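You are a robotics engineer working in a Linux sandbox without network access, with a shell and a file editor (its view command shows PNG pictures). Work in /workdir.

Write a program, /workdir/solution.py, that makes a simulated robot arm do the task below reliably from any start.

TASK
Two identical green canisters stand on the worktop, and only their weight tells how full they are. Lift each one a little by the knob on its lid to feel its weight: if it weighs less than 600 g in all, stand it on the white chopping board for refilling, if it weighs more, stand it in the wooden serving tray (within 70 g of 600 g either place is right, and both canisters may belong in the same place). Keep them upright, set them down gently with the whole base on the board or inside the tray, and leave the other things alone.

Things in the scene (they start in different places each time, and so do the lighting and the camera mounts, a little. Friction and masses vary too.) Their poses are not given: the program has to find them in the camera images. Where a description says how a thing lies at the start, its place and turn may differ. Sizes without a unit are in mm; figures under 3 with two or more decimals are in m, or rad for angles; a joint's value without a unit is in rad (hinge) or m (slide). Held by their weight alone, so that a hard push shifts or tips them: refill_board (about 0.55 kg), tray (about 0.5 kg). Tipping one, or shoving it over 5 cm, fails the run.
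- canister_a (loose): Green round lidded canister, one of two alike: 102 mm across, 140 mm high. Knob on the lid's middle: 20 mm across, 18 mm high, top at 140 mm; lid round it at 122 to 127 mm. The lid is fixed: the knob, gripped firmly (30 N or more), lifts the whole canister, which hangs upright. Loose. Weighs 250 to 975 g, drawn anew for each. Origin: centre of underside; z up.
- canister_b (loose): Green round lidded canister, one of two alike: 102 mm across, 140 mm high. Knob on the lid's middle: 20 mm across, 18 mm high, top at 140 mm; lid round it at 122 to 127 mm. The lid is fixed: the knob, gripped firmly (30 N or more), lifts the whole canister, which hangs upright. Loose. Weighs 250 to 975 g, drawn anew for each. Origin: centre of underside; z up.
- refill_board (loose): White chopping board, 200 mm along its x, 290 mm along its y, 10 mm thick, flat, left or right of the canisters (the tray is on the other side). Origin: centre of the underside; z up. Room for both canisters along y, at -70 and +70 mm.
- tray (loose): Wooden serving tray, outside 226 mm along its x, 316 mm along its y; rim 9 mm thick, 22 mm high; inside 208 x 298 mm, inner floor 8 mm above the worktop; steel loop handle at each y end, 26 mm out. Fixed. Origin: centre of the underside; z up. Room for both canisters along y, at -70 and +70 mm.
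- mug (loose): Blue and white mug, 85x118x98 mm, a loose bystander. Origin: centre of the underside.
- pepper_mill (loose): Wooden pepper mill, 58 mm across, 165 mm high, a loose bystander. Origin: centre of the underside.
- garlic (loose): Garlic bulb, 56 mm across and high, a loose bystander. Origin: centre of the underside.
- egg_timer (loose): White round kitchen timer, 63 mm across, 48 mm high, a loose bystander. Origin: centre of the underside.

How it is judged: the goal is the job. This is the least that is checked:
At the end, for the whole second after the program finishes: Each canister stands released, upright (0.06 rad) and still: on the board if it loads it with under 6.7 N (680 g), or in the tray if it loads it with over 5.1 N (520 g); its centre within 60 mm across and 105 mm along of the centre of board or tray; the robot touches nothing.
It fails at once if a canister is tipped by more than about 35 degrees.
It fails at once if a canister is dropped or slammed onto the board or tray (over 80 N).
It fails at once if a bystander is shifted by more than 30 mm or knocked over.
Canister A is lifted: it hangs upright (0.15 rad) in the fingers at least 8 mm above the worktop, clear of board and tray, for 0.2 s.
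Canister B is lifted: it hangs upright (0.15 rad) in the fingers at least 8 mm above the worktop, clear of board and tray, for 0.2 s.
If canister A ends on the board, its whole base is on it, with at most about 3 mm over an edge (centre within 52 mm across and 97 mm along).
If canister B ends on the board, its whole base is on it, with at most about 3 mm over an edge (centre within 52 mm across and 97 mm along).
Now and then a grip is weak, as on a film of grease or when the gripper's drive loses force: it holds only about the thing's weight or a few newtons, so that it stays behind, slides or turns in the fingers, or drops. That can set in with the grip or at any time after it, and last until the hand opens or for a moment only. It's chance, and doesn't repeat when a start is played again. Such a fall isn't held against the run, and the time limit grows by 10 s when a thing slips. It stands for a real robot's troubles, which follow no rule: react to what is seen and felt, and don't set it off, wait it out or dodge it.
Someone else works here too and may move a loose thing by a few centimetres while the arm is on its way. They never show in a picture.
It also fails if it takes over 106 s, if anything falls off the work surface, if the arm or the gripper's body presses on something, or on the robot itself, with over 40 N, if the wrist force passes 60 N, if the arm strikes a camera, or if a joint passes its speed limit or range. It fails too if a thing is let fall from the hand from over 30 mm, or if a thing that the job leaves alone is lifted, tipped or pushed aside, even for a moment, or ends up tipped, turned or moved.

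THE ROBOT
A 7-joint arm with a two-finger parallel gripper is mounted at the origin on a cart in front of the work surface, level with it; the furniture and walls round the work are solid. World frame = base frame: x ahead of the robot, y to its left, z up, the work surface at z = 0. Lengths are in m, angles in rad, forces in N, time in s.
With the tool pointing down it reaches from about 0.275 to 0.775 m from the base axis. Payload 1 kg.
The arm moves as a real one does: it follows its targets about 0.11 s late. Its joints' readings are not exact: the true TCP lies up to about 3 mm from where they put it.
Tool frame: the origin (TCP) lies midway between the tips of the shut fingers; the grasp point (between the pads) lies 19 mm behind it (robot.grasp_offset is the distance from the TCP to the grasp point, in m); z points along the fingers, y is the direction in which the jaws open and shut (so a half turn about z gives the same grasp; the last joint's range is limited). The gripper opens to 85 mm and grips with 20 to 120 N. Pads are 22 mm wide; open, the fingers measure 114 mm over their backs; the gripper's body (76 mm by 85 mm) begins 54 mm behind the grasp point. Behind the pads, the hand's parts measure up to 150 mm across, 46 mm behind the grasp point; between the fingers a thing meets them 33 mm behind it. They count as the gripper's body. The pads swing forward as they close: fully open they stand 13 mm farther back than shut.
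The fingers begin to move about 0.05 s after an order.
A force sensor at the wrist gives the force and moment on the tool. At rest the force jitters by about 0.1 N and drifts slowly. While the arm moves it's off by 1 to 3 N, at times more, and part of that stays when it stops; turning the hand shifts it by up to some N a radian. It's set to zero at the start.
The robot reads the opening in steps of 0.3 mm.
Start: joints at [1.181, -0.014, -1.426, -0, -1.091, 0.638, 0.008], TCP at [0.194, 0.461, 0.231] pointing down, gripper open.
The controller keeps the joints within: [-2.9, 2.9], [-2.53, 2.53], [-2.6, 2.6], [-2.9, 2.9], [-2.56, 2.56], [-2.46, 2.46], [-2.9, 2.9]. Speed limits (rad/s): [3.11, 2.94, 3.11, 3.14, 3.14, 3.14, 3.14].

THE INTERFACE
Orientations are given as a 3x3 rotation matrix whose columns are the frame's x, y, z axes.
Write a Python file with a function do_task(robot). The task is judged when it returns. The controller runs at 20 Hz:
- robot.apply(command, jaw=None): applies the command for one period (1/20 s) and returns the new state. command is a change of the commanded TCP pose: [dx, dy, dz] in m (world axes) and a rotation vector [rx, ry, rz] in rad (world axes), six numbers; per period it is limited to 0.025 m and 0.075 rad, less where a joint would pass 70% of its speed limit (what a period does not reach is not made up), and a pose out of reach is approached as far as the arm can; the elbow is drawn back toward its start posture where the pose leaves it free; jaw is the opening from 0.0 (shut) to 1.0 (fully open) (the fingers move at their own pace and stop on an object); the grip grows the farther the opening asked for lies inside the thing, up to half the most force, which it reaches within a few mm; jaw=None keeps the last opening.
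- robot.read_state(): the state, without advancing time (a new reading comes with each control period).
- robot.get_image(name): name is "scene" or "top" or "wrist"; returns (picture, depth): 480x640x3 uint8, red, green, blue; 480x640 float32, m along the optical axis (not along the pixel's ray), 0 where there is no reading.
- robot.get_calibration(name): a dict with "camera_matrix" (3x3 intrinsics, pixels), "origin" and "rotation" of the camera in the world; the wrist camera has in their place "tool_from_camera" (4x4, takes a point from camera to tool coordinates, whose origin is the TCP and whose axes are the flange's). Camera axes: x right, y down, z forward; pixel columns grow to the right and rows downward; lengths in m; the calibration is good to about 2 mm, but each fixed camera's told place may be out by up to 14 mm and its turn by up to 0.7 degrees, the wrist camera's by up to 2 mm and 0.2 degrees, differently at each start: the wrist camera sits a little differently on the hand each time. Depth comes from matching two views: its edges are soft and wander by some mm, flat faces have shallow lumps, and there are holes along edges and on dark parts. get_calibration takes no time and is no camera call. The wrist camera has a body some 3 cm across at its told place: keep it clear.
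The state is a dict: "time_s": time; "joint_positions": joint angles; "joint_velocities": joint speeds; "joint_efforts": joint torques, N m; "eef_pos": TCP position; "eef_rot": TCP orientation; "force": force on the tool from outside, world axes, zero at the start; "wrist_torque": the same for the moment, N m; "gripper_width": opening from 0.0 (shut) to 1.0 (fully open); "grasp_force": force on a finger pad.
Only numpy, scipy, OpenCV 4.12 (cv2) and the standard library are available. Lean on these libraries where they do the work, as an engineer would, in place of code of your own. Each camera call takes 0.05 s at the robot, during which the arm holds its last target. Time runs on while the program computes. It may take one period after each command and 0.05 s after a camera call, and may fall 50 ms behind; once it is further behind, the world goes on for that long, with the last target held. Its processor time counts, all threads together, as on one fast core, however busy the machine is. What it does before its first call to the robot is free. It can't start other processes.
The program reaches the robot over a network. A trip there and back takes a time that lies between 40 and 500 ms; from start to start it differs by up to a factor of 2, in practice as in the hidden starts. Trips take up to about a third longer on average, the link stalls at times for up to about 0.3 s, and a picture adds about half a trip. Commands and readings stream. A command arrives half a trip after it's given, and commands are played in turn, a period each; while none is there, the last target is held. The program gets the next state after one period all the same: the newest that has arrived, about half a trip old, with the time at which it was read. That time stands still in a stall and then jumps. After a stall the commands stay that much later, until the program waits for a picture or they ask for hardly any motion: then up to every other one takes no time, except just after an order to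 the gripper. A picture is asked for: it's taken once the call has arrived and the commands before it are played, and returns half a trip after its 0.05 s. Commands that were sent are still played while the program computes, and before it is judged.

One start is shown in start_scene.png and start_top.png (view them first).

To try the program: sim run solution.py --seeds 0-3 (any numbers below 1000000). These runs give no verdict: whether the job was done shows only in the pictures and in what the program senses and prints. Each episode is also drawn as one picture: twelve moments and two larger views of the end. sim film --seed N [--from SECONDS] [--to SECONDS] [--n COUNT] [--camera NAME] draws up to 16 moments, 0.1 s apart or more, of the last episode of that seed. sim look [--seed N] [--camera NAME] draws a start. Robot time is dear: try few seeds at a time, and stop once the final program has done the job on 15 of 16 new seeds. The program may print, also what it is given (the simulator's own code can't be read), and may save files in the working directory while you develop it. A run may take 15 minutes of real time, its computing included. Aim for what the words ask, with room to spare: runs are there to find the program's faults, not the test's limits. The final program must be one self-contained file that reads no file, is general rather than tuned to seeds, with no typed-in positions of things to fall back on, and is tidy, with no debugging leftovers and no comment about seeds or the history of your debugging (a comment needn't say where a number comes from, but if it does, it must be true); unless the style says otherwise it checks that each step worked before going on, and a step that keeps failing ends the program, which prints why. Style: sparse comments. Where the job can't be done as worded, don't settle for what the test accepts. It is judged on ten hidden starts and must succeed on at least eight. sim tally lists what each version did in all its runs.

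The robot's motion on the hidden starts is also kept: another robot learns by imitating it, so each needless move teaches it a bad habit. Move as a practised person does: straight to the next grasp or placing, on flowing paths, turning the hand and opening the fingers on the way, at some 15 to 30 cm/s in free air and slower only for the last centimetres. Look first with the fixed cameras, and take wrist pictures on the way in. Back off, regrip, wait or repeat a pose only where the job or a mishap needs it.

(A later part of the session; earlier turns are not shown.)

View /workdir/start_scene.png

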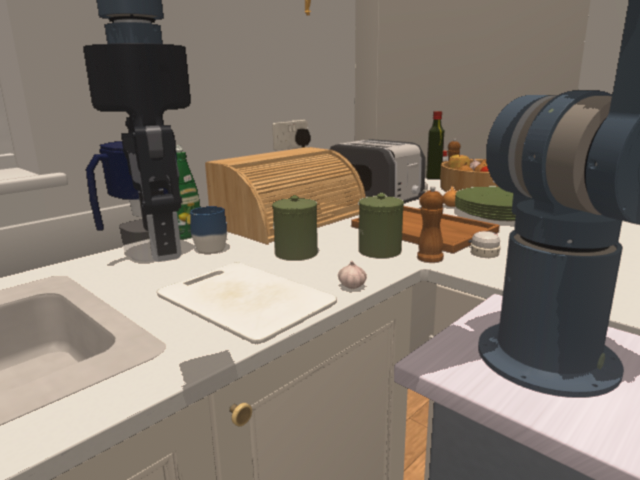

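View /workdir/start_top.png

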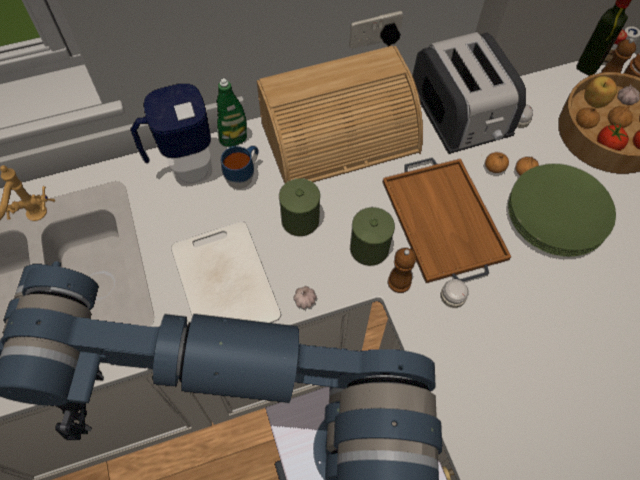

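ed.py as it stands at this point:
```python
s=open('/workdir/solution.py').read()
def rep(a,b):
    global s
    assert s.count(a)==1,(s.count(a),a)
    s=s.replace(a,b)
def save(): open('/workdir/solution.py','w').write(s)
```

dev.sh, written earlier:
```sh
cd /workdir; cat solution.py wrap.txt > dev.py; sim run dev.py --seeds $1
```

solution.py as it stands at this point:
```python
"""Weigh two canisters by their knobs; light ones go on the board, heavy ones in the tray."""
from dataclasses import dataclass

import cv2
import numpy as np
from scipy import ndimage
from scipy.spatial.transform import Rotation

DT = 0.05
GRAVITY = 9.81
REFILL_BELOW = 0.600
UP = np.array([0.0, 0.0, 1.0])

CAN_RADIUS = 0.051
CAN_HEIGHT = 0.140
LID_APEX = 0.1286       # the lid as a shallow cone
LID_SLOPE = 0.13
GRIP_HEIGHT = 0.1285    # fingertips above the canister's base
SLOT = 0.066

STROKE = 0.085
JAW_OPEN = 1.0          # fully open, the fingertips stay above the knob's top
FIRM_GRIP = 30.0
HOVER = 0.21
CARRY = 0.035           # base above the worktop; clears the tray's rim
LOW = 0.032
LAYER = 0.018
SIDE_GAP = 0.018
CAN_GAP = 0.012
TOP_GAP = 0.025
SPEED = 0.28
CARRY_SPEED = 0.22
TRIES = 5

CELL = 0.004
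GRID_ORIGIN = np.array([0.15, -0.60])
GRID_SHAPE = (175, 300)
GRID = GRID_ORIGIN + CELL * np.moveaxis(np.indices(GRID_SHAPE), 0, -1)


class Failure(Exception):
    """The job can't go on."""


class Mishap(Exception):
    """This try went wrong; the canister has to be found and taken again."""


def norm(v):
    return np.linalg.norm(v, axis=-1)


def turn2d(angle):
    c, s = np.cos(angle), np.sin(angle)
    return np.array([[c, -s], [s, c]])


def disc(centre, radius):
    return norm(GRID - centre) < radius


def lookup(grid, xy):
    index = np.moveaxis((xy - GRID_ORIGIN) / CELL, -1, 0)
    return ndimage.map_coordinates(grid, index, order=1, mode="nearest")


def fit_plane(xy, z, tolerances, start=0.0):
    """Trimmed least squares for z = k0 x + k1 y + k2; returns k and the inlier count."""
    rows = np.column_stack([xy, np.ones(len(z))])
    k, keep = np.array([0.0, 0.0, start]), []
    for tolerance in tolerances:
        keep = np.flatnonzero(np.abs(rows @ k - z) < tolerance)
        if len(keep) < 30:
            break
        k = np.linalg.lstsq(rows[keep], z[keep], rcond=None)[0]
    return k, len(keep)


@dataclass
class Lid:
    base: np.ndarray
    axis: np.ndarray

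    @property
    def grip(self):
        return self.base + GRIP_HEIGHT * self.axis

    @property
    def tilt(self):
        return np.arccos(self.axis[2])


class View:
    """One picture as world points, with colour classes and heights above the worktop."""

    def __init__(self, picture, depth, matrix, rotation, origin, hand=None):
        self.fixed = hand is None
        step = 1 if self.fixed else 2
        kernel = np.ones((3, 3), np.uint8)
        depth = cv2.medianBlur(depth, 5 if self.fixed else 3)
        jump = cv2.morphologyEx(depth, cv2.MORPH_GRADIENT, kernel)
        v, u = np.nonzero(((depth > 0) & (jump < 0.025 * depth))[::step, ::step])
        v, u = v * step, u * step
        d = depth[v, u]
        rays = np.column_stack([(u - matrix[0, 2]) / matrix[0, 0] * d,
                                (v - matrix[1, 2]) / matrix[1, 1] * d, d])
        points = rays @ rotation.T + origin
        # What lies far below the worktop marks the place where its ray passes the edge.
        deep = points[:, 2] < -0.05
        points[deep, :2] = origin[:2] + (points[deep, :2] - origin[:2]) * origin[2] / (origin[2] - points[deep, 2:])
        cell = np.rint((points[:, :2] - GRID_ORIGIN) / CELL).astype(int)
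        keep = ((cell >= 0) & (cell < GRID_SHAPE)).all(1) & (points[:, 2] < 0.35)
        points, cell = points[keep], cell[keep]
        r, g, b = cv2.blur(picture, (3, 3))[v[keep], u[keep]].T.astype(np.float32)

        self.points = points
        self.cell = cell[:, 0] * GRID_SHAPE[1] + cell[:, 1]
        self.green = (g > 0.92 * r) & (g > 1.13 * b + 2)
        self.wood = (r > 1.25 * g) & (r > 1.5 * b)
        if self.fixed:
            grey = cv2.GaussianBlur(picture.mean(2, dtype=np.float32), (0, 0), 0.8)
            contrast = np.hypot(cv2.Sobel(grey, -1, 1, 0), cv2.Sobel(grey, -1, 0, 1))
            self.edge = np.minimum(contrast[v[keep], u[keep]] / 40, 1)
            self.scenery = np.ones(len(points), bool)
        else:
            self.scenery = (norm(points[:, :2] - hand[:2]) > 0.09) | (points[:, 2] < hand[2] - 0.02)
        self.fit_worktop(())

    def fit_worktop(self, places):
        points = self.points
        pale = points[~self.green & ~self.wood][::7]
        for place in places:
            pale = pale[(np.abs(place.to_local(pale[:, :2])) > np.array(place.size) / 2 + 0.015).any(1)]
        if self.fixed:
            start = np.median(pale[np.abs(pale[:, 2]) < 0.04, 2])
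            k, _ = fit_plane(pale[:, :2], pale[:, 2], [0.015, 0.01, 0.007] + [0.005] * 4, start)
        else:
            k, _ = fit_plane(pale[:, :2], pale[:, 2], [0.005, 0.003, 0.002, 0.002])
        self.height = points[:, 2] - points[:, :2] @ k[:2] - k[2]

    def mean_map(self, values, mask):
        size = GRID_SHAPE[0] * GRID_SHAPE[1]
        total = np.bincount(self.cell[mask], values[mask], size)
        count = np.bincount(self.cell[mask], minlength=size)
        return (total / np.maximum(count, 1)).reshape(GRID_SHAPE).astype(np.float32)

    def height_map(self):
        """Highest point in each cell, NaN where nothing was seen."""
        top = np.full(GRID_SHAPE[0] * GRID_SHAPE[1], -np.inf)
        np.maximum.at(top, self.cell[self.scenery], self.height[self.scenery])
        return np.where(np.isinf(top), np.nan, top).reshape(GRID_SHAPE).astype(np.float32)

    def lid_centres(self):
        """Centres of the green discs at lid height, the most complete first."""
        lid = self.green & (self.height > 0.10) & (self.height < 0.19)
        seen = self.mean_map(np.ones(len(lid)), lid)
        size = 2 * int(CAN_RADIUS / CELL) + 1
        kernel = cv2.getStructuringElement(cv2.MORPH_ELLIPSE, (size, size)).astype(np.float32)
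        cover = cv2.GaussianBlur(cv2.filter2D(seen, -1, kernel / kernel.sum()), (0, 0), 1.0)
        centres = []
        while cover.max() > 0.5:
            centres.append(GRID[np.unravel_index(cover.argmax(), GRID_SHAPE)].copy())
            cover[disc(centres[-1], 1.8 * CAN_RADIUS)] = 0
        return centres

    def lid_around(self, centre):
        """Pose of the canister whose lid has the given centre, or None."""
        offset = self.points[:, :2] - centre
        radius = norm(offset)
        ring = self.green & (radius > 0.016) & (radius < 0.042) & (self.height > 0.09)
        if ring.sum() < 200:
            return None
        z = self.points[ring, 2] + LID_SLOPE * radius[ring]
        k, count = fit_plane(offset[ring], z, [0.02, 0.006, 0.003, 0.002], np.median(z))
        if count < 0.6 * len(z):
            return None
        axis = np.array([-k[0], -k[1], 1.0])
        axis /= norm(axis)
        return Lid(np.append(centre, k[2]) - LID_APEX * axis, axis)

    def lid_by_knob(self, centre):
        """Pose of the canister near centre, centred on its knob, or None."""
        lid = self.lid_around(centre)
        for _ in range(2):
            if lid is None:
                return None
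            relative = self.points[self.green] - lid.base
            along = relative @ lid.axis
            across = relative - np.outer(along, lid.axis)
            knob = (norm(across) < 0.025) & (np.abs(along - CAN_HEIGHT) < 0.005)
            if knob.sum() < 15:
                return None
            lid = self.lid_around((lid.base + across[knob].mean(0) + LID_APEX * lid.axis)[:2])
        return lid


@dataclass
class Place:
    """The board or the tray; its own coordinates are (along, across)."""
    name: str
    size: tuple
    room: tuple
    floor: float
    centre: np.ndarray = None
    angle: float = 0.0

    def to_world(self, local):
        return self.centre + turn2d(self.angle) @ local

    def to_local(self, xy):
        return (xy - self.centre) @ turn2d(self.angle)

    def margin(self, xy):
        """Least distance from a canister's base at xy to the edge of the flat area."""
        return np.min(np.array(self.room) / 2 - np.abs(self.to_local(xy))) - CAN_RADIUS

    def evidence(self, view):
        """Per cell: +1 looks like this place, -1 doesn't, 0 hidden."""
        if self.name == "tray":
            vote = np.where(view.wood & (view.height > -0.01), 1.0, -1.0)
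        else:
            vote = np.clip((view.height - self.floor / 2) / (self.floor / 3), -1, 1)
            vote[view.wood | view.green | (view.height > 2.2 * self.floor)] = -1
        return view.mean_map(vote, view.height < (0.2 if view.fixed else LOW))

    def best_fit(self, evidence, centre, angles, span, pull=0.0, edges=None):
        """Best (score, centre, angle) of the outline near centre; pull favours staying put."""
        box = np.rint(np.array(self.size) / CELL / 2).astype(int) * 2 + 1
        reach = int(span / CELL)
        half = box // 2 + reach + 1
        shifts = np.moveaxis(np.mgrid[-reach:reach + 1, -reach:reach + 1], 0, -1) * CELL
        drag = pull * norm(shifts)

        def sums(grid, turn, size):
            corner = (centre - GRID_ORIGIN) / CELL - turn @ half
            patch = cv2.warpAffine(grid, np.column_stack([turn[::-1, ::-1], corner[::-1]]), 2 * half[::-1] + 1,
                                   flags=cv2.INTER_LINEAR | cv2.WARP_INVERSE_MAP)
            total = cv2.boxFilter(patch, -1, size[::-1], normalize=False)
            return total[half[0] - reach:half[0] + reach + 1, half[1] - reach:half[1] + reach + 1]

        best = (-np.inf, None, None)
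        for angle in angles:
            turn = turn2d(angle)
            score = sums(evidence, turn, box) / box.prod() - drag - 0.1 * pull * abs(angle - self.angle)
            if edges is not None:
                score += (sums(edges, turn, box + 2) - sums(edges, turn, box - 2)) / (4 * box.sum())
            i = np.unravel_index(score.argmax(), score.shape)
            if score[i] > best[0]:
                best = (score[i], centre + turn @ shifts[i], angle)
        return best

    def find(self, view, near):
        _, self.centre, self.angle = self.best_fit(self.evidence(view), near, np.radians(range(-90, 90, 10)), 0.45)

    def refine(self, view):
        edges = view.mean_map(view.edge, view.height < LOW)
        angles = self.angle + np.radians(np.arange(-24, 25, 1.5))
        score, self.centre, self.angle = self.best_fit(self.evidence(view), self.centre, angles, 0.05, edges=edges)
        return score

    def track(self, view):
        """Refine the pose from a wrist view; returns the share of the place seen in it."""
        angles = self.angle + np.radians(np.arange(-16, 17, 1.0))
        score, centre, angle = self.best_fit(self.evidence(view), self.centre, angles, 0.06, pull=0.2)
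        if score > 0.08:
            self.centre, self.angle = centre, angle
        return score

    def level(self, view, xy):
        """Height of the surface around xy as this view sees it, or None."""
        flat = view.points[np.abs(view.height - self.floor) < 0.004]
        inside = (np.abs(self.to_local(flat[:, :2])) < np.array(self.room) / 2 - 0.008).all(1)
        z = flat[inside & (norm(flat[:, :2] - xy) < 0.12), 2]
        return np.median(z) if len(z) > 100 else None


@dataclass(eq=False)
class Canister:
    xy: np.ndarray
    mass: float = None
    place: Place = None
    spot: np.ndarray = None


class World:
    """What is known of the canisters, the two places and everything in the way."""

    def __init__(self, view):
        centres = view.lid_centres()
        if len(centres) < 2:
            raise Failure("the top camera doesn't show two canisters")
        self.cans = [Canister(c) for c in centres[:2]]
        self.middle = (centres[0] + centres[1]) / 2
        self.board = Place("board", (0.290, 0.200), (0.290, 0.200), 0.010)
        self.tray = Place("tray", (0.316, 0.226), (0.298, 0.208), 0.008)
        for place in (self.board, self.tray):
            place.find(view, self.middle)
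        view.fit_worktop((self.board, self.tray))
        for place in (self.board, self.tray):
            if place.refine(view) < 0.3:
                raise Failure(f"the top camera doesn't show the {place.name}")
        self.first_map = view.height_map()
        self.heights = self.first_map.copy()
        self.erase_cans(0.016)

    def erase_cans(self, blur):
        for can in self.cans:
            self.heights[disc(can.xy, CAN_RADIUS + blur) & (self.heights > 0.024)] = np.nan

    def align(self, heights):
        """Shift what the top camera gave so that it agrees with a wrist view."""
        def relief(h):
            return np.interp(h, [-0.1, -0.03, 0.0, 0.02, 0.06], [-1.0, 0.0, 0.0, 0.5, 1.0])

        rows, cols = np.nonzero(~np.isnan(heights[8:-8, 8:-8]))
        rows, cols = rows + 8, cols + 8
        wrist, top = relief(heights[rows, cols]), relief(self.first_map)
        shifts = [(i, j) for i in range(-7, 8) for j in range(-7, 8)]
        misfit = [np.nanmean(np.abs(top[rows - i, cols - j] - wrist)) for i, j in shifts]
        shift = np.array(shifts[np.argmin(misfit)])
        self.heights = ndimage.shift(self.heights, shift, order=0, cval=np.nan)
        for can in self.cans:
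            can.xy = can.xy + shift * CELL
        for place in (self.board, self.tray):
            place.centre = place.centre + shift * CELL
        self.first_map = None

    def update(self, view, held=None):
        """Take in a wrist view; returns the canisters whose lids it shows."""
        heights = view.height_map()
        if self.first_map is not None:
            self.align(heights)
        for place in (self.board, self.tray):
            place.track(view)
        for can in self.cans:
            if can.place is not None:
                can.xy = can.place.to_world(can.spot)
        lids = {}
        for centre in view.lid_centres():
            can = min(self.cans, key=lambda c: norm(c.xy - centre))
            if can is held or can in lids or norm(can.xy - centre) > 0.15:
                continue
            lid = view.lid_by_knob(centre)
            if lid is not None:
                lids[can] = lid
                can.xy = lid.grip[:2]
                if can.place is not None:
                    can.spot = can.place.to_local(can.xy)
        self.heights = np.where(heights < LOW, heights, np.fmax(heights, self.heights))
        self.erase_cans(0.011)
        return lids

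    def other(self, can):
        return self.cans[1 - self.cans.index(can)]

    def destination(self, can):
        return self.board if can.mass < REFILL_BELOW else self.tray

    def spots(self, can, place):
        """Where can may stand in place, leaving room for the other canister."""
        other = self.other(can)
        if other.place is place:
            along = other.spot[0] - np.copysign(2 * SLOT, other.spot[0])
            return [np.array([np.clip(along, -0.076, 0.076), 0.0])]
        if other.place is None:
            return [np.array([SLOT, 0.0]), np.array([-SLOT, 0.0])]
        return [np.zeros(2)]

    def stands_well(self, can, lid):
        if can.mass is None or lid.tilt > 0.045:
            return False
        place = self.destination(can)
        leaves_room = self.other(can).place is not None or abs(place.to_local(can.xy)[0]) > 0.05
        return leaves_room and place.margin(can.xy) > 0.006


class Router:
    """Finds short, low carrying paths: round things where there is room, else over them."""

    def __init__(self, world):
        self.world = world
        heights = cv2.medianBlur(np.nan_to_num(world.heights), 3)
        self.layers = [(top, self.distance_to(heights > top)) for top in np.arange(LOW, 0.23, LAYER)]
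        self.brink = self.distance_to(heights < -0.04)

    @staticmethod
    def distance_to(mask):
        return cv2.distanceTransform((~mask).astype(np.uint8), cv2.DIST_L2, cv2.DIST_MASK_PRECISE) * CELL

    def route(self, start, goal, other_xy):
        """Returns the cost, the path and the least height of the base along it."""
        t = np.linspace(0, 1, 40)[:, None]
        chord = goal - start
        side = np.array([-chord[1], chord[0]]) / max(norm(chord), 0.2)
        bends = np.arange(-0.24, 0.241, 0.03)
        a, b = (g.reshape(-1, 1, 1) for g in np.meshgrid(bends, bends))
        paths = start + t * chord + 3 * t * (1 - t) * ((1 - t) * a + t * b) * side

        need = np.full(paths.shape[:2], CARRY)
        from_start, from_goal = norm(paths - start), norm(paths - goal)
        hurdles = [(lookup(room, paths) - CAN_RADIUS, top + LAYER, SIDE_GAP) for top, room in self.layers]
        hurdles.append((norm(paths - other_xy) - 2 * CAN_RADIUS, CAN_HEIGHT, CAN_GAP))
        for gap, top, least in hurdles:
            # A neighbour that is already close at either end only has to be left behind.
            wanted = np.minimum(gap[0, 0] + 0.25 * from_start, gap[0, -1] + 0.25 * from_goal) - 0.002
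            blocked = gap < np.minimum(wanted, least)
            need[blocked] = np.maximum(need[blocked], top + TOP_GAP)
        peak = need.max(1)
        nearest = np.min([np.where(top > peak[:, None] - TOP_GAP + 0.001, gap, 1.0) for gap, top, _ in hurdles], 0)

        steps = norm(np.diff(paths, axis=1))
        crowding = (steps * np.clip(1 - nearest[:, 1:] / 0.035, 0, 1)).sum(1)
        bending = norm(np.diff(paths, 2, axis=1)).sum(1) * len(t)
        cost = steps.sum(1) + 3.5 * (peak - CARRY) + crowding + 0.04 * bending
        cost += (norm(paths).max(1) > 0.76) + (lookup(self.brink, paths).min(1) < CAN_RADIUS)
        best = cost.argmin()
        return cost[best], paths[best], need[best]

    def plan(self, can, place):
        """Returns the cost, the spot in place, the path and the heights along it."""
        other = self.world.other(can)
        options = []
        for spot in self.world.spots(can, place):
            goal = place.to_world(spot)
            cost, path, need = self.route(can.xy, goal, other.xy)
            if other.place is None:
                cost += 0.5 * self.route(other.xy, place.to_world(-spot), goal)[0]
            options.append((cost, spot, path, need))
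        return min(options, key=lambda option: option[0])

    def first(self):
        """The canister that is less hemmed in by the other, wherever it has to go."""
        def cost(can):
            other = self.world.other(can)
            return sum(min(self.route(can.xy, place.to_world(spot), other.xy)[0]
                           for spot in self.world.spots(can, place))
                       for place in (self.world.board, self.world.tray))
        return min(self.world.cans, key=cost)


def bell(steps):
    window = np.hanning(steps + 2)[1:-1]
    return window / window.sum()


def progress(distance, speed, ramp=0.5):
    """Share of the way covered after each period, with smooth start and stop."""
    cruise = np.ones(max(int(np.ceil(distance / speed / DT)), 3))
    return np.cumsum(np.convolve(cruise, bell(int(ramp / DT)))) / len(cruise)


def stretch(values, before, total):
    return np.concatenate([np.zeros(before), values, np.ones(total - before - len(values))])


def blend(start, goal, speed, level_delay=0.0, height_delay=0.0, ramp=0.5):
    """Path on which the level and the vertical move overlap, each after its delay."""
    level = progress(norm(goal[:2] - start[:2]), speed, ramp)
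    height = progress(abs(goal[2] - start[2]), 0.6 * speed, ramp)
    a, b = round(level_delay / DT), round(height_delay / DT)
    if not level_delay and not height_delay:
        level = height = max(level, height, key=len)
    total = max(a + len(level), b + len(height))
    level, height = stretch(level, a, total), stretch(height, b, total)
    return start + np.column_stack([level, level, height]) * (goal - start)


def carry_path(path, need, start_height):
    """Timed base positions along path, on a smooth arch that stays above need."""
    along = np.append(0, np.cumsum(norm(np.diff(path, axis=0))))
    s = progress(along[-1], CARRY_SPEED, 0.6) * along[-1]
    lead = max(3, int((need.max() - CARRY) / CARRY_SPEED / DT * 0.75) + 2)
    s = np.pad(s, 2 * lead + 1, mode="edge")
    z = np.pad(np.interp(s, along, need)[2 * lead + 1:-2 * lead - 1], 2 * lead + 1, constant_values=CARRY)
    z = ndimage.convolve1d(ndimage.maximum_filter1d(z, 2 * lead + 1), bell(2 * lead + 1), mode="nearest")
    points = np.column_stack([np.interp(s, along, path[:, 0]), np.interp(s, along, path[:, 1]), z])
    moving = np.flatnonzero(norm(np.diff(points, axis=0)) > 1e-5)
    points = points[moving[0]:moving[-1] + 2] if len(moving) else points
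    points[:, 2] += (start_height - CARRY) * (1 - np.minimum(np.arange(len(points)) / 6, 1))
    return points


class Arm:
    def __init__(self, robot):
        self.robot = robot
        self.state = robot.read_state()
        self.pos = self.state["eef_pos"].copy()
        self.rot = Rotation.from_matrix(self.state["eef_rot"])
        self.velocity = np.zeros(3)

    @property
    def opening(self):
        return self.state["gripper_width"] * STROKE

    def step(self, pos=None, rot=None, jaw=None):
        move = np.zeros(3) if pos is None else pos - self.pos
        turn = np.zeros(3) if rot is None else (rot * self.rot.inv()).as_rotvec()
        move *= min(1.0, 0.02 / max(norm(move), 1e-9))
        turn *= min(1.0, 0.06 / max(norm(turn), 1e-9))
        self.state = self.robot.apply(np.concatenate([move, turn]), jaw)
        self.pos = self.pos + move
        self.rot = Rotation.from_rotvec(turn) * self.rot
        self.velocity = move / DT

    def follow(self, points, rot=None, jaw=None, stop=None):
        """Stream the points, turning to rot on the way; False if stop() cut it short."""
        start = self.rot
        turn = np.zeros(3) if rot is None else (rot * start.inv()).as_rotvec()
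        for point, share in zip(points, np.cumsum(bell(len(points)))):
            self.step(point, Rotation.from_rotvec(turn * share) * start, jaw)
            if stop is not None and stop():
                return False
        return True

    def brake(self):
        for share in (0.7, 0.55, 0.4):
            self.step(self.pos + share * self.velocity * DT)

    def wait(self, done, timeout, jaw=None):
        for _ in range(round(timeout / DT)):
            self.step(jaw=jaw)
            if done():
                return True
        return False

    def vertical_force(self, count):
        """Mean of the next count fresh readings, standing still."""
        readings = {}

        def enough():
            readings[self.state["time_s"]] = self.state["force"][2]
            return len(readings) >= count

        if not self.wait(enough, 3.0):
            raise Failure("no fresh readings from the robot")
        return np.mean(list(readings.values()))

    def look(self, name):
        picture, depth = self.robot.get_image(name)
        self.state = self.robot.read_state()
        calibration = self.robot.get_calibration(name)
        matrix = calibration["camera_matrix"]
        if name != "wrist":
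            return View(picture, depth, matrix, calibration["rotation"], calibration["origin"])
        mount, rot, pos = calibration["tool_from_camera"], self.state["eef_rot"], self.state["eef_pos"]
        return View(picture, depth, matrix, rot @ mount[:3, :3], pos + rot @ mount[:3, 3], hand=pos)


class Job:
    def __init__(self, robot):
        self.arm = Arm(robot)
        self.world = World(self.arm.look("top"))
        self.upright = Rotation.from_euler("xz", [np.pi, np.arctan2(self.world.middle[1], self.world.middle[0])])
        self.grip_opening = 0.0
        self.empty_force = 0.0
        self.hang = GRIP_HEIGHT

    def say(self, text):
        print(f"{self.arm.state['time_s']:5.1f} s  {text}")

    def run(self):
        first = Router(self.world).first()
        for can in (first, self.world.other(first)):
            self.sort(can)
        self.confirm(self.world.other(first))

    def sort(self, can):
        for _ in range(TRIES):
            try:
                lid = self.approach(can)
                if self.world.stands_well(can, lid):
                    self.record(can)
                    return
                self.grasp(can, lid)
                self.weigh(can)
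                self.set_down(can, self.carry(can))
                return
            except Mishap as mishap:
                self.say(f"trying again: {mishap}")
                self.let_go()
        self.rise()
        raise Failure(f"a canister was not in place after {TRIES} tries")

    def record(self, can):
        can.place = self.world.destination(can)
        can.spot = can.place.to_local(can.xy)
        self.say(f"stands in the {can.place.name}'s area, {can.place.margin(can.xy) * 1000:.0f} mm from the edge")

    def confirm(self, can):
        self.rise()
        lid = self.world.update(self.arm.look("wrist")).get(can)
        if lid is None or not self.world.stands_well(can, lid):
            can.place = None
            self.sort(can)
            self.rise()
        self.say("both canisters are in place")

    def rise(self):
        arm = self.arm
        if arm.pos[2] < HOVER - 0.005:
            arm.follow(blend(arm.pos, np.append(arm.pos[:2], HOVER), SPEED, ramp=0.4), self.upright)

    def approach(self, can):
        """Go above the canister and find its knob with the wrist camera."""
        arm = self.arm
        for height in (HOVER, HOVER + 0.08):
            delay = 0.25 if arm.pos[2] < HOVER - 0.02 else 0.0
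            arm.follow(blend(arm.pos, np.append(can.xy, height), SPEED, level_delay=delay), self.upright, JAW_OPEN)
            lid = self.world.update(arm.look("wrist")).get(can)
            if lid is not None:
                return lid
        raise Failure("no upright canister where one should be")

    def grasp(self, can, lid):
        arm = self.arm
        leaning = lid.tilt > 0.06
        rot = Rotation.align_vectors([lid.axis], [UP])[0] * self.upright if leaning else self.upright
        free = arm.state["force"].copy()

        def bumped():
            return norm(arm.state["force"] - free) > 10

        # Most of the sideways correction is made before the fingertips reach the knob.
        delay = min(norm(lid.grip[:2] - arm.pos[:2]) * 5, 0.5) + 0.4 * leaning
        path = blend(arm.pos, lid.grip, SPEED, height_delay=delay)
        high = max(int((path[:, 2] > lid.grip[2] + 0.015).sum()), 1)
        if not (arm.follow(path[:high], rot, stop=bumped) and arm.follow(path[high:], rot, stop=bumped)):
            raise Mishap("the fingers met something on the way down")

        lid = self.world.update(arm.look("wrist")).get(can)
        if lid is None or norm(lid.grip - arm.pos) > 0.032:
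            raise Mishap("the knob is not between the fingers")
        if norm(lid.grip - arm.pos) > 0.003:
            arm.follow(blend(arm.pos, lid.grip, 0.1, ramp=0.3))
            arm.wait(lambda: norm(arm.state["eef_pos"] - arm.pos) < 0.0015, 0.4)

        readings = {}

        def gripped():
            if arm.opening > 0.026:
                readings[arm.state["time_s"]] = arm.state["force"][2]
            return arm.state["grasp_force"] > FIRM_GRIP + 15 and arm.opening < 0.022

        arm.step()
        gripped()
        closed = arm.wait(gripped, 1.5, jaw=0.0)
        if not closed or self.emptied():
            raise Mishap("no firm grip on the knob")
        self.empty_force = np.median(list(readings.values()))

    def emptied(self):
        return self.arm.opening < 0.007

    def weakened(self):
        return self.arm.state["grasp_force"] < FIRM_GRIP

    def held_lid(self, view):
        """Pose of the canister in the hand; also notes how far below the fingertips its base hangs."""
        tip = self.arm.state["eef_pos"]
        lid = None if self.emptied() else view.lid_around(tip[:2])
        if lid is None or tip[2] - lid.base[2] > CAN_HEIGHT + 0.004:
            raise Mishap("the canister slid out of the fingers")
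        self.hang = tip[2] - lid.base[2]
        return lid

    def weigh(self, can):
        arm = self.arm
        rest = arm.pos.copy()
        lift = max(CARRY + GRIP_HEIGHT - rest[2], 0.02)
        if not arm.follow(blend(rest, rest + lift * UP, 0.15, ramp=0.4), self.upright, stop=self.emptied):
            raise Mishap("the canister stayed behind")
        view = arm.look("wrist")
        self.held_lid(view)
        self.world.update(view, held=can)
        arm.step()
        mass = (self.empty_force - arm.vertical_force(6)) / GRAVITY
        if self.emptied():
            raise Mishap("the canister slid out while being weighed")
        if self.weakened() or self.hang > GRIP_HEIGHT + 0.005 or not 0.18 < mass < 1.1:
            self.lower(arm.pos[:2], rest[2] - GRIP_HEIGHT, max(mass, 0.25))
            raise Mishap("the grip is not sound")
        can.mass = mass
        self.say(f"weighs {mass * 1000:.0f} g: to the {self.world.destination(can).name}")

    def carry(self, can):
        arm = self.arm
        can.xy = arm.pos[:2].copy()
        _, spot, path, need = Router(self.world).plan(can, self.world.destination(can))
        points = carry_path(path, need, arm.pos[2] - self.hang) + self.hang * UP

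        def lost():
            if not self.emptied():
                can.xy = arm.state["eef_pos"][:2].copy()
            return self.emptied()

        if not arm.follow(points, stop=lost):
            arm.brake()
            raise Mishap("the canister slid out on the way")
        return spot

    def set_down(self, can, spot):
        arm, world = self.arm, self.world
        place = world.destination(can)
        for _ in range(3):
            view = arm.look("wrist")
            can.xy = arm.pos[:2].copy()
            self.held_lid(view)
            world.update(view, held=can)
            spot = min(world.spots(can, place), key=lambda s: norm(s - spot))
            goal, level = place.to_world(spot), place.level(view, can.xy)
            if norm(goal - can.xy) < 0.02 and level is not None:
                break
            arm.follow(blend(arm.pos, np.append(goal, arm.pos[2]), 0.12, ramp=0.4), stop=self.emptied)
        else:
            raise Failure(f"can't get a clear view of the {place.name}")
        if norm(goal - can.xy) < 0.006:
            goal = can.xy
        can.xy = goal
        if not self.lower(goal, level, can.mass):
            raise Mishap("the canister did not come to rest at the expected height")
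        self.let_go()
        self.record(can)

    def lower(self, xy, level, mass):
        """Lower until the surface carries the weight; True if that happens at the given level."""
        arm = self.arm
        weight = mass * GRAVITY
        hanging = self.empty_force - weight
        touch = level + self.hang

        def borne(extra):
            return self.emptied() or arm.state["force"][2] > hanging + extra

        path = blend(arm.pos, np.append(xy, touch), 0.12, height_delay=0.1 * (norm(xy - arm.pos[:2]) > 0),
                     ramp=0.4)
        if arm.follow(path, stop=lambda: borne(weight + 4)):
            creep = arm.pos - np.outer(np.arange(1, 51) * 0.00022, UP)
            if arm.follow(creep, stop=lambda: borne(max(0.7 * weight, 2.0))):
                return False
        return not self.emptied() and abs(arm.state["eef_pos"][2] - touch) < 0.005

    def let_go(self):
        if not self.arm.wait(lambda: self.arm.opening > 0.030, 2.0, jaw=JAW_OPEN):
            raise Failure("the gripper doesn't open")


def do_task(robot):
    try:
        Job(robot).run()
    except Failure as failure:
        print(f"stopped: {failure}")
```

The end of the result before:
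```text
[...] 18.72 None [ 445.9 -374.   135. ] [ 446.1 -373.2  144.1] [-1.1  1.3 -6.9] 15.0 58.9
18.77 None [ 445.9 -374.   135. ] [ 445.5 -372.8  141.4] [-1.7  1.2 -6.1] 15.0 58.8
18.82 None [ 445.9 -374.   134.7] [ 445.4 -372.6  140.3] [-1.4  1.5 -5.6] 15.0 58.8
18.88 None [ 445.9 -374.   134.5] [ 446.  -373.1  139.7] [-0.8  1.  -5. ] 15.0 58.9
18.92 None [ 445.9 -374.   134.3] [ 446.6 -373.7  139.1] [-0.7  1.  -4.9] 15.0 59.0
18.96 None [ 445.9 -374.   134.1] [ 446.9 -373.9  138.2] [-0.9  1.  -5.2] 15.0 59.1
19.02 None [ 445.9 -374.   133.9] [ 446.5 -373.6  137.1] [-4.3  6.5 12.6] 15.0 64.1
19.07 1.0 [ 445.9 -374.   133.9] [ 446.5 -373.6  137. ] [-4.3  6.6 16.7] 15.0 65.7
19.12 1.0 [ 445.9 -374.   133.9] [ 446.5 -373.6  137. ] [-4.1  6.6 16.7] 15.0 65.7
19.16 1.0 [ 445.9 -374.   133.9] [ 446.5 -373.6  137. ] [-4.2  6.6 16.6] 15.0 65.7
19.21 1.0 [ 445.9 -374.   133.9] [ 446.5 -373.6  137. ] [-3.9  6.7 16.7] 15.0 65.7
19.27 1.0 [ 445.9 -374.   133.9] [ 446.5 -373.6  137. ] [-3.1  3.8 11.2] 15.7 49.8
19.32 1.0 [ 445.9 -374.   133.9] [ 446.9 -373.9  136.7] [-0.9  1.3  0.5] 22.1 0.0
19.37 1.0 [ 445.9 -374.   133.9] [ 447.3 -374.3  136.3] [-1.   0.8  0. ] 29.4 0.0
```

```bash
cd /workdir; python3 - <<'E'
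from ed import *
rep("GRIP_HEIGHT = 0.1285","GRIP_HEIGHT = 0.129 ")
rep("SLOT = 0.066","LEANING = 0.07\nSLOT = 0.064")
rep("CARRY = 0.035 ","CARRY = 0.038 ")
rep("-0.076, 0.076","-0.074, 0.074")
rep("lid.tilt > 0.045","lid.tilt > LEANING")
rep('''    axis: np.ndarray

    @property
    def grip(self):
        return self.base + GRIP_HEIGHT * self.axis
''','''    axis: np.ndarray
    worktop: float      # height at which the same picture shows the worktop

    @property
    def grip(self):
        # Camera and joints disagree a little on heights; either may be the one that is off.
        return self.base + GRIP_HEIGHT * self.axis - 0.5 * self.worktop * UP
''')
rep('''        self.height = points[:, 2] - points[:, :2] @ k[:2] - k[2]
''','''        self.plane = k
        self.height = points[:, 2] - points[:, :2] @ k[:2] - k[2]
''')
rep("LID_APEX * axis, axis)","LID_APEX * axis, axis, self.plane @ np.append(centre, 1))")
a=s.index('    def track');b=s.index('@dataclass(eq=False)')
rep(s[a:b],'''    def track(self, view):
        angles = self.angle + np.radians(np.arange(-16, 17, 1.0))
        score, centre, angle = self.best_fit(self.evidence(view), self.centre, angles, 0.06, pull=0.2)
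        if score > 0.08:
            self.centre, self.angle = centre, angle
        self.in_view = score > 0.2


''')
rep("    angle: float = 0.0\n","    angle: float = 0.0\n    in_view: bool = False\n")
rep('''    def wait(self, done''','''    def stop_sinking(self):
        """Take back what has been commanded downward but not yet travelled."""
        self.step(np.append(self.pos[:2], max(self.pos[2], self.state["eef_pos"][2])))

    def wait(self, done''')
a=s.index('class Job:');b=s.index('def do_task')
rep(s[a:b],'''class Job:
    def __init__(self, robot):
        self.arm = Arm(robot)
        self.world = World(self.arm.look("top"))
        x, y = self.world.middle
        self.upright = Rotation.from_euler("xz", [np.pi, np.arctan2(y, x)])
        self.empty_force = 0.0
        self.support = 0.0          # height of what the canister stood on
        self.camera_bias = 0.0      # how much too high the wrist camera saw it there
        self.hang = GRIP_HEIGHT     # fingertips above the held canister's base
        self.tilt = 0.0

    def say(self, text):
        print(f"{self.arm.state['time_s']:5.1f} s  {text}")

    def emptied(self):
        return self.arm.opening < 0.009

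    def weakened(self):
        return self.arm.state["grasp_force"] < FIRM_GRIP

    def run(self):
        world = self.world
        first = Router(world).first()
        can = world.other(first)
        self.sort(first)
        for _ in range(3):
            self.sort(can)
            self.rise()
            lids = world.update(self.arm.look("wrist"))
            wrong = [c for c in lids if not world.stands_well(c, lids[c])]
            if can in lids and not wrong:
                self.say("both canisters are in place")
                return
            can = wrong[0] if wrong else can
            can.place = None
        raise Failure("a canister doesn't stay in its place")

    def sort(self, can):
        for _ in range(TRIES):
            try:
                lid = self.approach(can)
                if not self.world.stands_well(can, lid):
                    self.grasp(can, lid)
                    self.lift(can)
                    self.set_down(can, self.carry(can))
                can.place = self.world.destination(can)
                can.spot = can.place.to_local(can.xy)
                self.say(f"placed, {can.place.margin(can.xy) * 1000:.0f} mm from the {can.place.name}'s edge")
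                return
            except Mishap as mishap:
                self.say(f"mishap: {mishap}")
                self.let_go(0.06)
        raise Failure(f"a canister was not in place after {TRIES} tries")

    def rise(self):
        arm = self.arm
        if arm.pos[2] < HOVER - 0.005:
            arm.follow(blend(arm.pos, np.append(arm.pos[:2], HOVER), SPEED, ramp=0.4), self.upright)

    def approach(self, can):
        """Go above the canister, unless the hand is there, and find its knob with the wrist camera."""
        arm = self.arm
        if norm(can.xy - arm.pos[:2]) < 0.06 and arm.pos[2] < HOVER:
            lid = self.world.update(arm.look("wrist")).get(can)
            if lid is not None:
                beside, above = norm(lid.grip[:2] - arm.pos[:2]), arm.pos[2] - lid.grip[2]
                if above > 0.02 or (beside < 0.015 and lid.tilt < LEANING):
                    return lid
        for height in (HOVER, HOVER + 0.08):
            delay = 0.25 if arm.pos[2] < HOVER - 0.02 else 0.0
            arm.follow(blend(arm.pos, np.append(can.xy, height), SPEED, level_delay=delay), self.upright, JAW_OPEN)
            lid = self.world.update(arm.look("wrist")).get(can)
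            if lid is not None:
                return lid
        raise Failure("no standing canister where one should be")

    def grasp(self, can, lid):
        arm = self.arm
        free = arm.state["force"].copy()
        leaning = lid.tilt > LEANING
        rot = Rotation.align_vectors([lid.axis], [UP])[0] * self.upright if leaning else self.upright
        delay = min(norm(lid.grip[:2] - arm.pos[:2]) * 6, 0.5) + 0.3 * leaning
        path = blend(arm.pos, lid.grip, SPEED, height_delay=delay)
        if not arm.follow(path, rot, stop=lambda: norm(arm.state["force"] - free) > 10):
            arm.stop_sinking()
            self.rise()
            raise Mishap("the fingers met something on the way down")

        lid = self.world.update(arm.look("wrist")).get(can)
        if lid is None or norm(lid.grip - arm.pos) > 0.032:
            self.rise()
            raise Mishap("the knob is not between the fingers")
        if norm(lid.grip - arm.pos) > 0.004:
            arm.follow(blend(arm.pos, lid.grip, 0.1, ramp=0.3))
        raised = lid.base[2] - lid.worktop
        self.support = raised if raised > 0.004 else 0.0
        self.camera_bias = lid.base[2] - self.support
        self.hang, self.tilt = lid.grip[2] - self.support, 0.0

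        readings = {}

        def gripped():
            if arm.opening > 0.03:
                readings[arm.state["time_s"]] = arm.state["force"][2]
            return arm.opening < 0.022 and arm.state["grasp_force"] > FIRM_GRIP + 15

        gripped()
        arm.follow(np.linspace(arm.pos, lid.grip, 4)[1:], jaw=0.0)
        if not arm.wait(gripped, 1.5) or self.emptied():
            raise Mishap("no firm grip on the knob")
        self.empty_force = np.median(list(readings.values()))

    def look_holding(self, can):
        """Take a wrist picture and note how the canister hangs in the fingers."""
        view = self.arm.look("wrist")
        tip = self.arm.state["eef_pos"]
        can.xy = self.arm.pos[:2].copy()
        if self.emptied():
            raise Mishap("the canister slid out of the fingers")
        lid = view.lid_around(tip[:2])
        if lid is not None:
            self.hang, self.tilt = tip[2] - lid.base[2] + self.camera_bias, lid.tilt
        self.world.update(view, held=can)

    def lift(self, can):
        """Lift the canister a little, check the grip and weigh it."""
        arm = self.arm
        rest, hang = arm.pos.copy(), self.hang

        def failed():
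            return self.emptied() or (self.weakened() and arm.pos[2] < rest[2] + 0.009)

        top = np.append(rest[:2], CARRY + GRIP_HEIGHT)
        if not arm.follow(blend(rest, top, 0.15, ramp=0.4), self.upright, stop=failed):
            raise Mishap("the grip gave way")
        self.look_holding(can)
        mass = can.mass
        if mass is None:
            arm.step()
            mass = (self.empty_force - arm.vertical_force(6)) / GRAVITY
        if self.emptied():
            raise Mishap("the canister slid out while being weighed")
        if self.weakened() or self.hang > hang + 0.005 or not 0.18 < mass < 1.1:
            self.put_back(can, max(mass, 0.25))
            raise Mishap("the grip is not sound")
        if can.mass is None:
            can.mass = mass
            self.say(f"weighs {mass * 1000:.0f} g: to the {self.world.destination(can).name}")

    def put_back(self, can, mass):
        for _ in range(3):
            if self.lower(can.xy, self.support, mass) or self.arm.pos[2] - self.hang < self.support + 0.012:
                return
            self.look_holding(can)

    def carry(self, can):
        arm = self.arm
        _, spot, path, need = Router(self.world).plan(can, self.world.destination(can))
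        points = carry_path(path, need, arm.pos[2] - self.hang) + self.hang * UP

        def lost():
            if not self.emptied():
                can.xy = arm.state["eef_pos"][:2].copy()
            return self.emptied()

        if not arm.follow(points, stop=lost):
            arm.brake()
            raise Mishap("the canister slid out on the way")
        return spot

    def set_down(self, can, spot):
        arm, world = self.arm, self.world
        place = world.destination(can)
        for _ in range(TRIES):
            self.look_holding(can)
            spot = min(world.spots(can, place), key=lambda s: norm(s - spot))
            goal = place.to_world(spot)
            if norm(goal - can.xy) > 0.02 or not place.in_view:
                above = np.append(goal, CARRY + self.hang)
                arm.follow(blend(arm.pos, above, 0.12, ramp=0.4), stop=self.emptied)
                continue
            if norm(goal - can.xy) > 0.005:
                can.xy = goal
            if self.lower(can.xy, place.floor, can.mass):
                self.let_go(0.03)
                return
        raise Failure(f"can't find a flat stand on the {place.name}")

    def lower(self, xy, level, mass):
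        """Lower until the weight is off the hand; True if that happens at the given level."""
        arm = self.arm
        hanging = arm.state["force"][2]
        relief = max(0.7 * mass * GRAVITY, 2.0)
        touch = level + self.hang
        early = CAN_RADIUS * max(self.tilt - 0.03, 0)

        def borne():
            return self.emptied() or arm.state["force"][2] > hanging + relief

        goal = np.append(xy, min(touch + early, arm.pos[2]))
        path = blend(arm.pos, goal, 0.09, height_delay=min(10 * norm(xy - arm.pos[:2]), 0.2), ramp=0.4)
        creep = goal - np.outer(np.arange(1, 61) * 0.0002, UP)
        felt = not arm.follow(np.vstack([path, creep]), stop=borne)
        if self.emptied() or arm.state["eef_pos"][2] > touch + early + 0.003:
            arm.stop_sinking()
            return False
        return felt and arm.state["eef_pos"][2] > touch - 0.005

    def let_go(self, opening):
        if not self.arm.wait(lambda: self.arm.opening > opening, 2.0, jaw=JAW_OPEN):
            raise Failure("the gripper doesn't open")


''')
save()
E
bash dev.sh 8-15 | grep -v drawn | tee out.txt; python3 an3.py $(grep ' log' out.txt | awk '{print $2}')
```

```text
seed 8: ran (23.52 s, 0.28 s of it while the program computed)
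  peaks (forces smoothed over 0.04 s; joint_speed as a share of its limit): {'wrist_N': 14.12, 'joint_speed': 0.22}; upsets: ['canister_a was moved 16 mm at 4.5 s']
  printed:
      7.4 s  weighs 787 g: to the tray
     12.2 s  placed, 34 mm from the tray's edge
     17.4 s  weighs 830 g: to the tray
     21.0 s  placed, 34 mm from the tray's edge
     22.1 s  both canisters are in place
    log 221062
seed 9: ran (23.06 s, 0.29 s of it while the program computed)
  peaks (forces smoothed over 0.04 s; joint_speed as a share of its limit): {'wrist_N': 15.42, 'joint_speed': 0.21}; upsets: ['canister_a was moved 22 mm at 13.3 s']
  printed:
      6.4 s  weighs 480 g: to the board
     10.7 s  placed, 30 mm from the board's edge
     16.4 s  weighs 763 g: to the tray
     20.5 s  placed, 49 mm from the tray's edge
     21.7 s  both canisters are in place
    log 217091
seed 10: ran (23.46 s, 0.33 s of it while the program computed)
  peaks (forces smoothed over 0.04 s; joint_speed as a share of its limit): {'wrist_N': 15.35, 'joint_speed': 0.22}
  printed:
      7.3 s  weighs 651 g: to the tray
     11.5 s  placed, 34 mm from the tray's edge
     17.6 s  weighs 373 g: to the board
     20.9 s  placed, 49 mm from the board's edge
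     22.0 s  both canisters are in place
    log 206539
seed 11: ran (22.73 s, 0.27 s of it while the program computed)
  peaks (forces smoothed over 0.04 s; joint_speed as a share of its limit): {'wrist_N': 12.06, 'joint_speed': 0.23}
  printed:
      7.3 s  weighs 279 g: to the board
     10.6 s  placed, 30 mm from the board's edge
     16.1 s  weighs 579 g: to the board
     20.2 s  placed, 30 mm from the board's edge
     21.3 s  both canisters are in place
    log 223202
seed 12: ran (21.92 s, 0.28 s of it while the program computed)
  peaks (forces smoothed over 0.04 s; joint_speed as a share of its limit): {'wrist_N': 14.45, 'joint_speed': 0.22}
  printed:
      7.0 s  weighs 422 g: to the board
     10.4 s  placed, 30 mm from the board's edge
     15.9 s  weighs 940 g: to the tray
     19.5 s  placed, 49 mm from the tray's edge
     20.5 s  both canisters are in place
    log 219383
seed 13: ran (25.09 s, 0.28 s of it while the program computed)
  peaks (forces smoothed over 0.04 s; joint_speed as a share of its limit): {'wrist_N': 14.63, 'joint_speed': 0.22}; upsets: ['canister_a was moved 32 mm at 2.6 s']
  printed:
      7.2 s  weighs 865 g: to the tray
     12.2 s  placed, 34 mm from the tray's edge
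     17.9 s  weighs 331 g: to the board
     22.4 s  placed, 45 mm from the board's edge
     23.6 s  both canisters are in place
    log 196115
seed 14: ran (22.6 s, 0.31 s of it while the program computed)
  peaks (forces smoothed over 0.04 s; joint_speed as a share of its limit): {'wrist_N': 13.49, 'joint_speed': 0.22}
  printed:
      7.0 s  weighs 961 g: to the tray
     11.4 s  placed, 34 mm from the tray's edge
     16.5 s  weighs 724 g: to the tray
     20.0 s  placed, 34 mm from the tray's edge
     21.2 s  both canisters are in place
    log 221185
seed 15: ran (23.47 s, 0.38 s of it while the program computed)
  peaks (forces smoothed over 0.04 s; joint_speed as a share of its limit): {'wrist_N': 7.82, 'joint_speed': 0.21}
  printed:
      7.0 s  weighs 464 g: to the board
     11.5 s  placed, 30 mm from the board's edge
     16.6 s  weighs 720 g: to the tray
     21.0 s  placed, 53 mm from the tray's edge
     22.1 s  both canisters are in place
    log 211859
8 run
221062 tcp 128.6 base -1.2 table -2.1  tcp-base 129.8  off [-0.4 -0.9]  F [-0.  -0.6 -6.4] w 14.7 | hang 130.1 tilt 0.012 -> 130.0 0.010 | m1 780 m2 804  set F 13 dz 8.3
221062 tcp 128.3 base -1.2 table -2.2  tcp-base 129.6  off [0.5 0.6]  F [-0.5 -0.4 -2.5] w 14.7 | hang 129.7 tilt 0.010 -> 129.7 0.028 | m1 828 m2 828  set F 7 dz 8.2
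217091 tcp 129.9 base 0.9 table 1.8  tcp-base 129.1  off [-0.6 -0.2]  F [-1.8  2.2 13.8] w 14.7 | hang 128.4 tilt 0.021 -> 128.4 0.013 | m1 484 m2 463  set F 8 dz 9.4
217091 tcp 129.1 base 0.8 table 1.7  tcp-base 128.3  off [-0.2 -0.7]  F [-2.3  1.8 15.4] w 14.7 | hang 128.8 tilt 0.018 -> 128.8 0.012 | m1 757 m2 757  set F 6 dz 8.7
206539 tcp 129.4 base -0.8 table -0.3  tcp-base 130.2  off [-0.3  0.5]  F [-1.9 -6.1 14. ] w 14.7 | hang 130.0 tilt 0.016 -> 130.0 0.018 | m1 651 m2 654  set F 8 dz 7.8
206539 tcp 128.6 base -0.9 table -0.4  tcp-base 129.5  off [ 0.9 -1.6]  F [ 0.2  0.1 -3.1] w 15.0 | hang 128.0 tilt 0.010 -> 128.0 0.012 | m1 363 m2 383  set F -0 dz 9.2
223202 tcp 129.2 base -2.0 table -2.7  tcp-base 131.2  off [-0.5  0.4]  F [-1.6  2.2 11.8] w 15.0 | hang 130.6 tilt 0.012 -> 130.7 0.011 | m1 285 m2 292  set F 6 dz 9.7
223202 tcp 128.1 base -1.9 table -2.6  tcp-base 130.0  off [ 2.4 -1.4]  F [-0.5 -0.6 -1.5] w 14.7 | hang 130.6 tilt 0.013 -> 130.6 0.009 | m1 579 m2 594  set F 5 dz 10.6
219383 tcp 130.3 base 0.4 table 0.2  tcp-base 129.9  off [0.2 0.4]  F [-0.9  4.7 13.6] w 14.7 | hang 129.2 tilt 0.024 -> 129.3 0.012 | m1 431 m2 438  set F 5 dz 9.6
219383 tcp 129.4 base 0.4 table 0.2  tcp-base 129.0  off [ 1.7 -1.5]  F [-0.8  2.6 -1.3] w 14.7 | hang 128.8 tilt 0.004 -> 128.8 0.009 | m1 938 m2 938  set F 6 dz 8.0
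196115 tcp 130.2 base 0.7 table 1.3  tcp-base 129.5  off [-0.4  0. ]  F [-1.1 -2.9  8.7] w 14.7 | hang 129.0 tilt 0.018 -> 129.0 0.046 | m1 865 m2 859  set F 10 dz 7.7
196115 tcp 129.8 base 0.8 table 1.3  tcp-base 129.0  off [0.3 0.7]  F [-2.6  0.1 14.5] w 14.7 | hang 128.4 tilt 0.010 -> 128.4 0.010 | m1 330 m2 365  set F 11 dz 9.4
221185 tcp 130.0 base 0.4 table 0.9  tcp-base 129.6  off [ 0.  -0.2]  F [-0.9  4.  12.6] w 14.7 | hang 129.0 tilt 0.024 -> 129.1 0.022 | m1 967 m2 960  set F 8 dz 7.5
221185 tcp 129.3 base 0.4 table 0.9  tcp-base 128.8  off [0.4 0.3]  F [-3.2  0.2  4.5] w 14.7 | hang 128.2 tilt 0.004 -> 128.3 0.013 | m1 719 m2 751  set F 5 dz 7.5
211859 tcp 130.3 base 0.9 table 1.1  tcp-base 129.3  off [-0.   0.1]  F [-0.8 -2.   3.3] w 14.7 | hang 128.5 tilt 0.020 -> 128.4 0.014 | m1 459 m2 461  set F 8 dz 9.3
211859 tcp 129.3 base 0.9 table 1.2  tcp-base 128.4  off [ 0.8 -2.4]  F [ 0.  -0.7 -4.5] w 14.7 | hang 128.1 tilt 0.009 -> 128.1 0.017 | m1 711 m2 727  set F 4 dz 8.0
```

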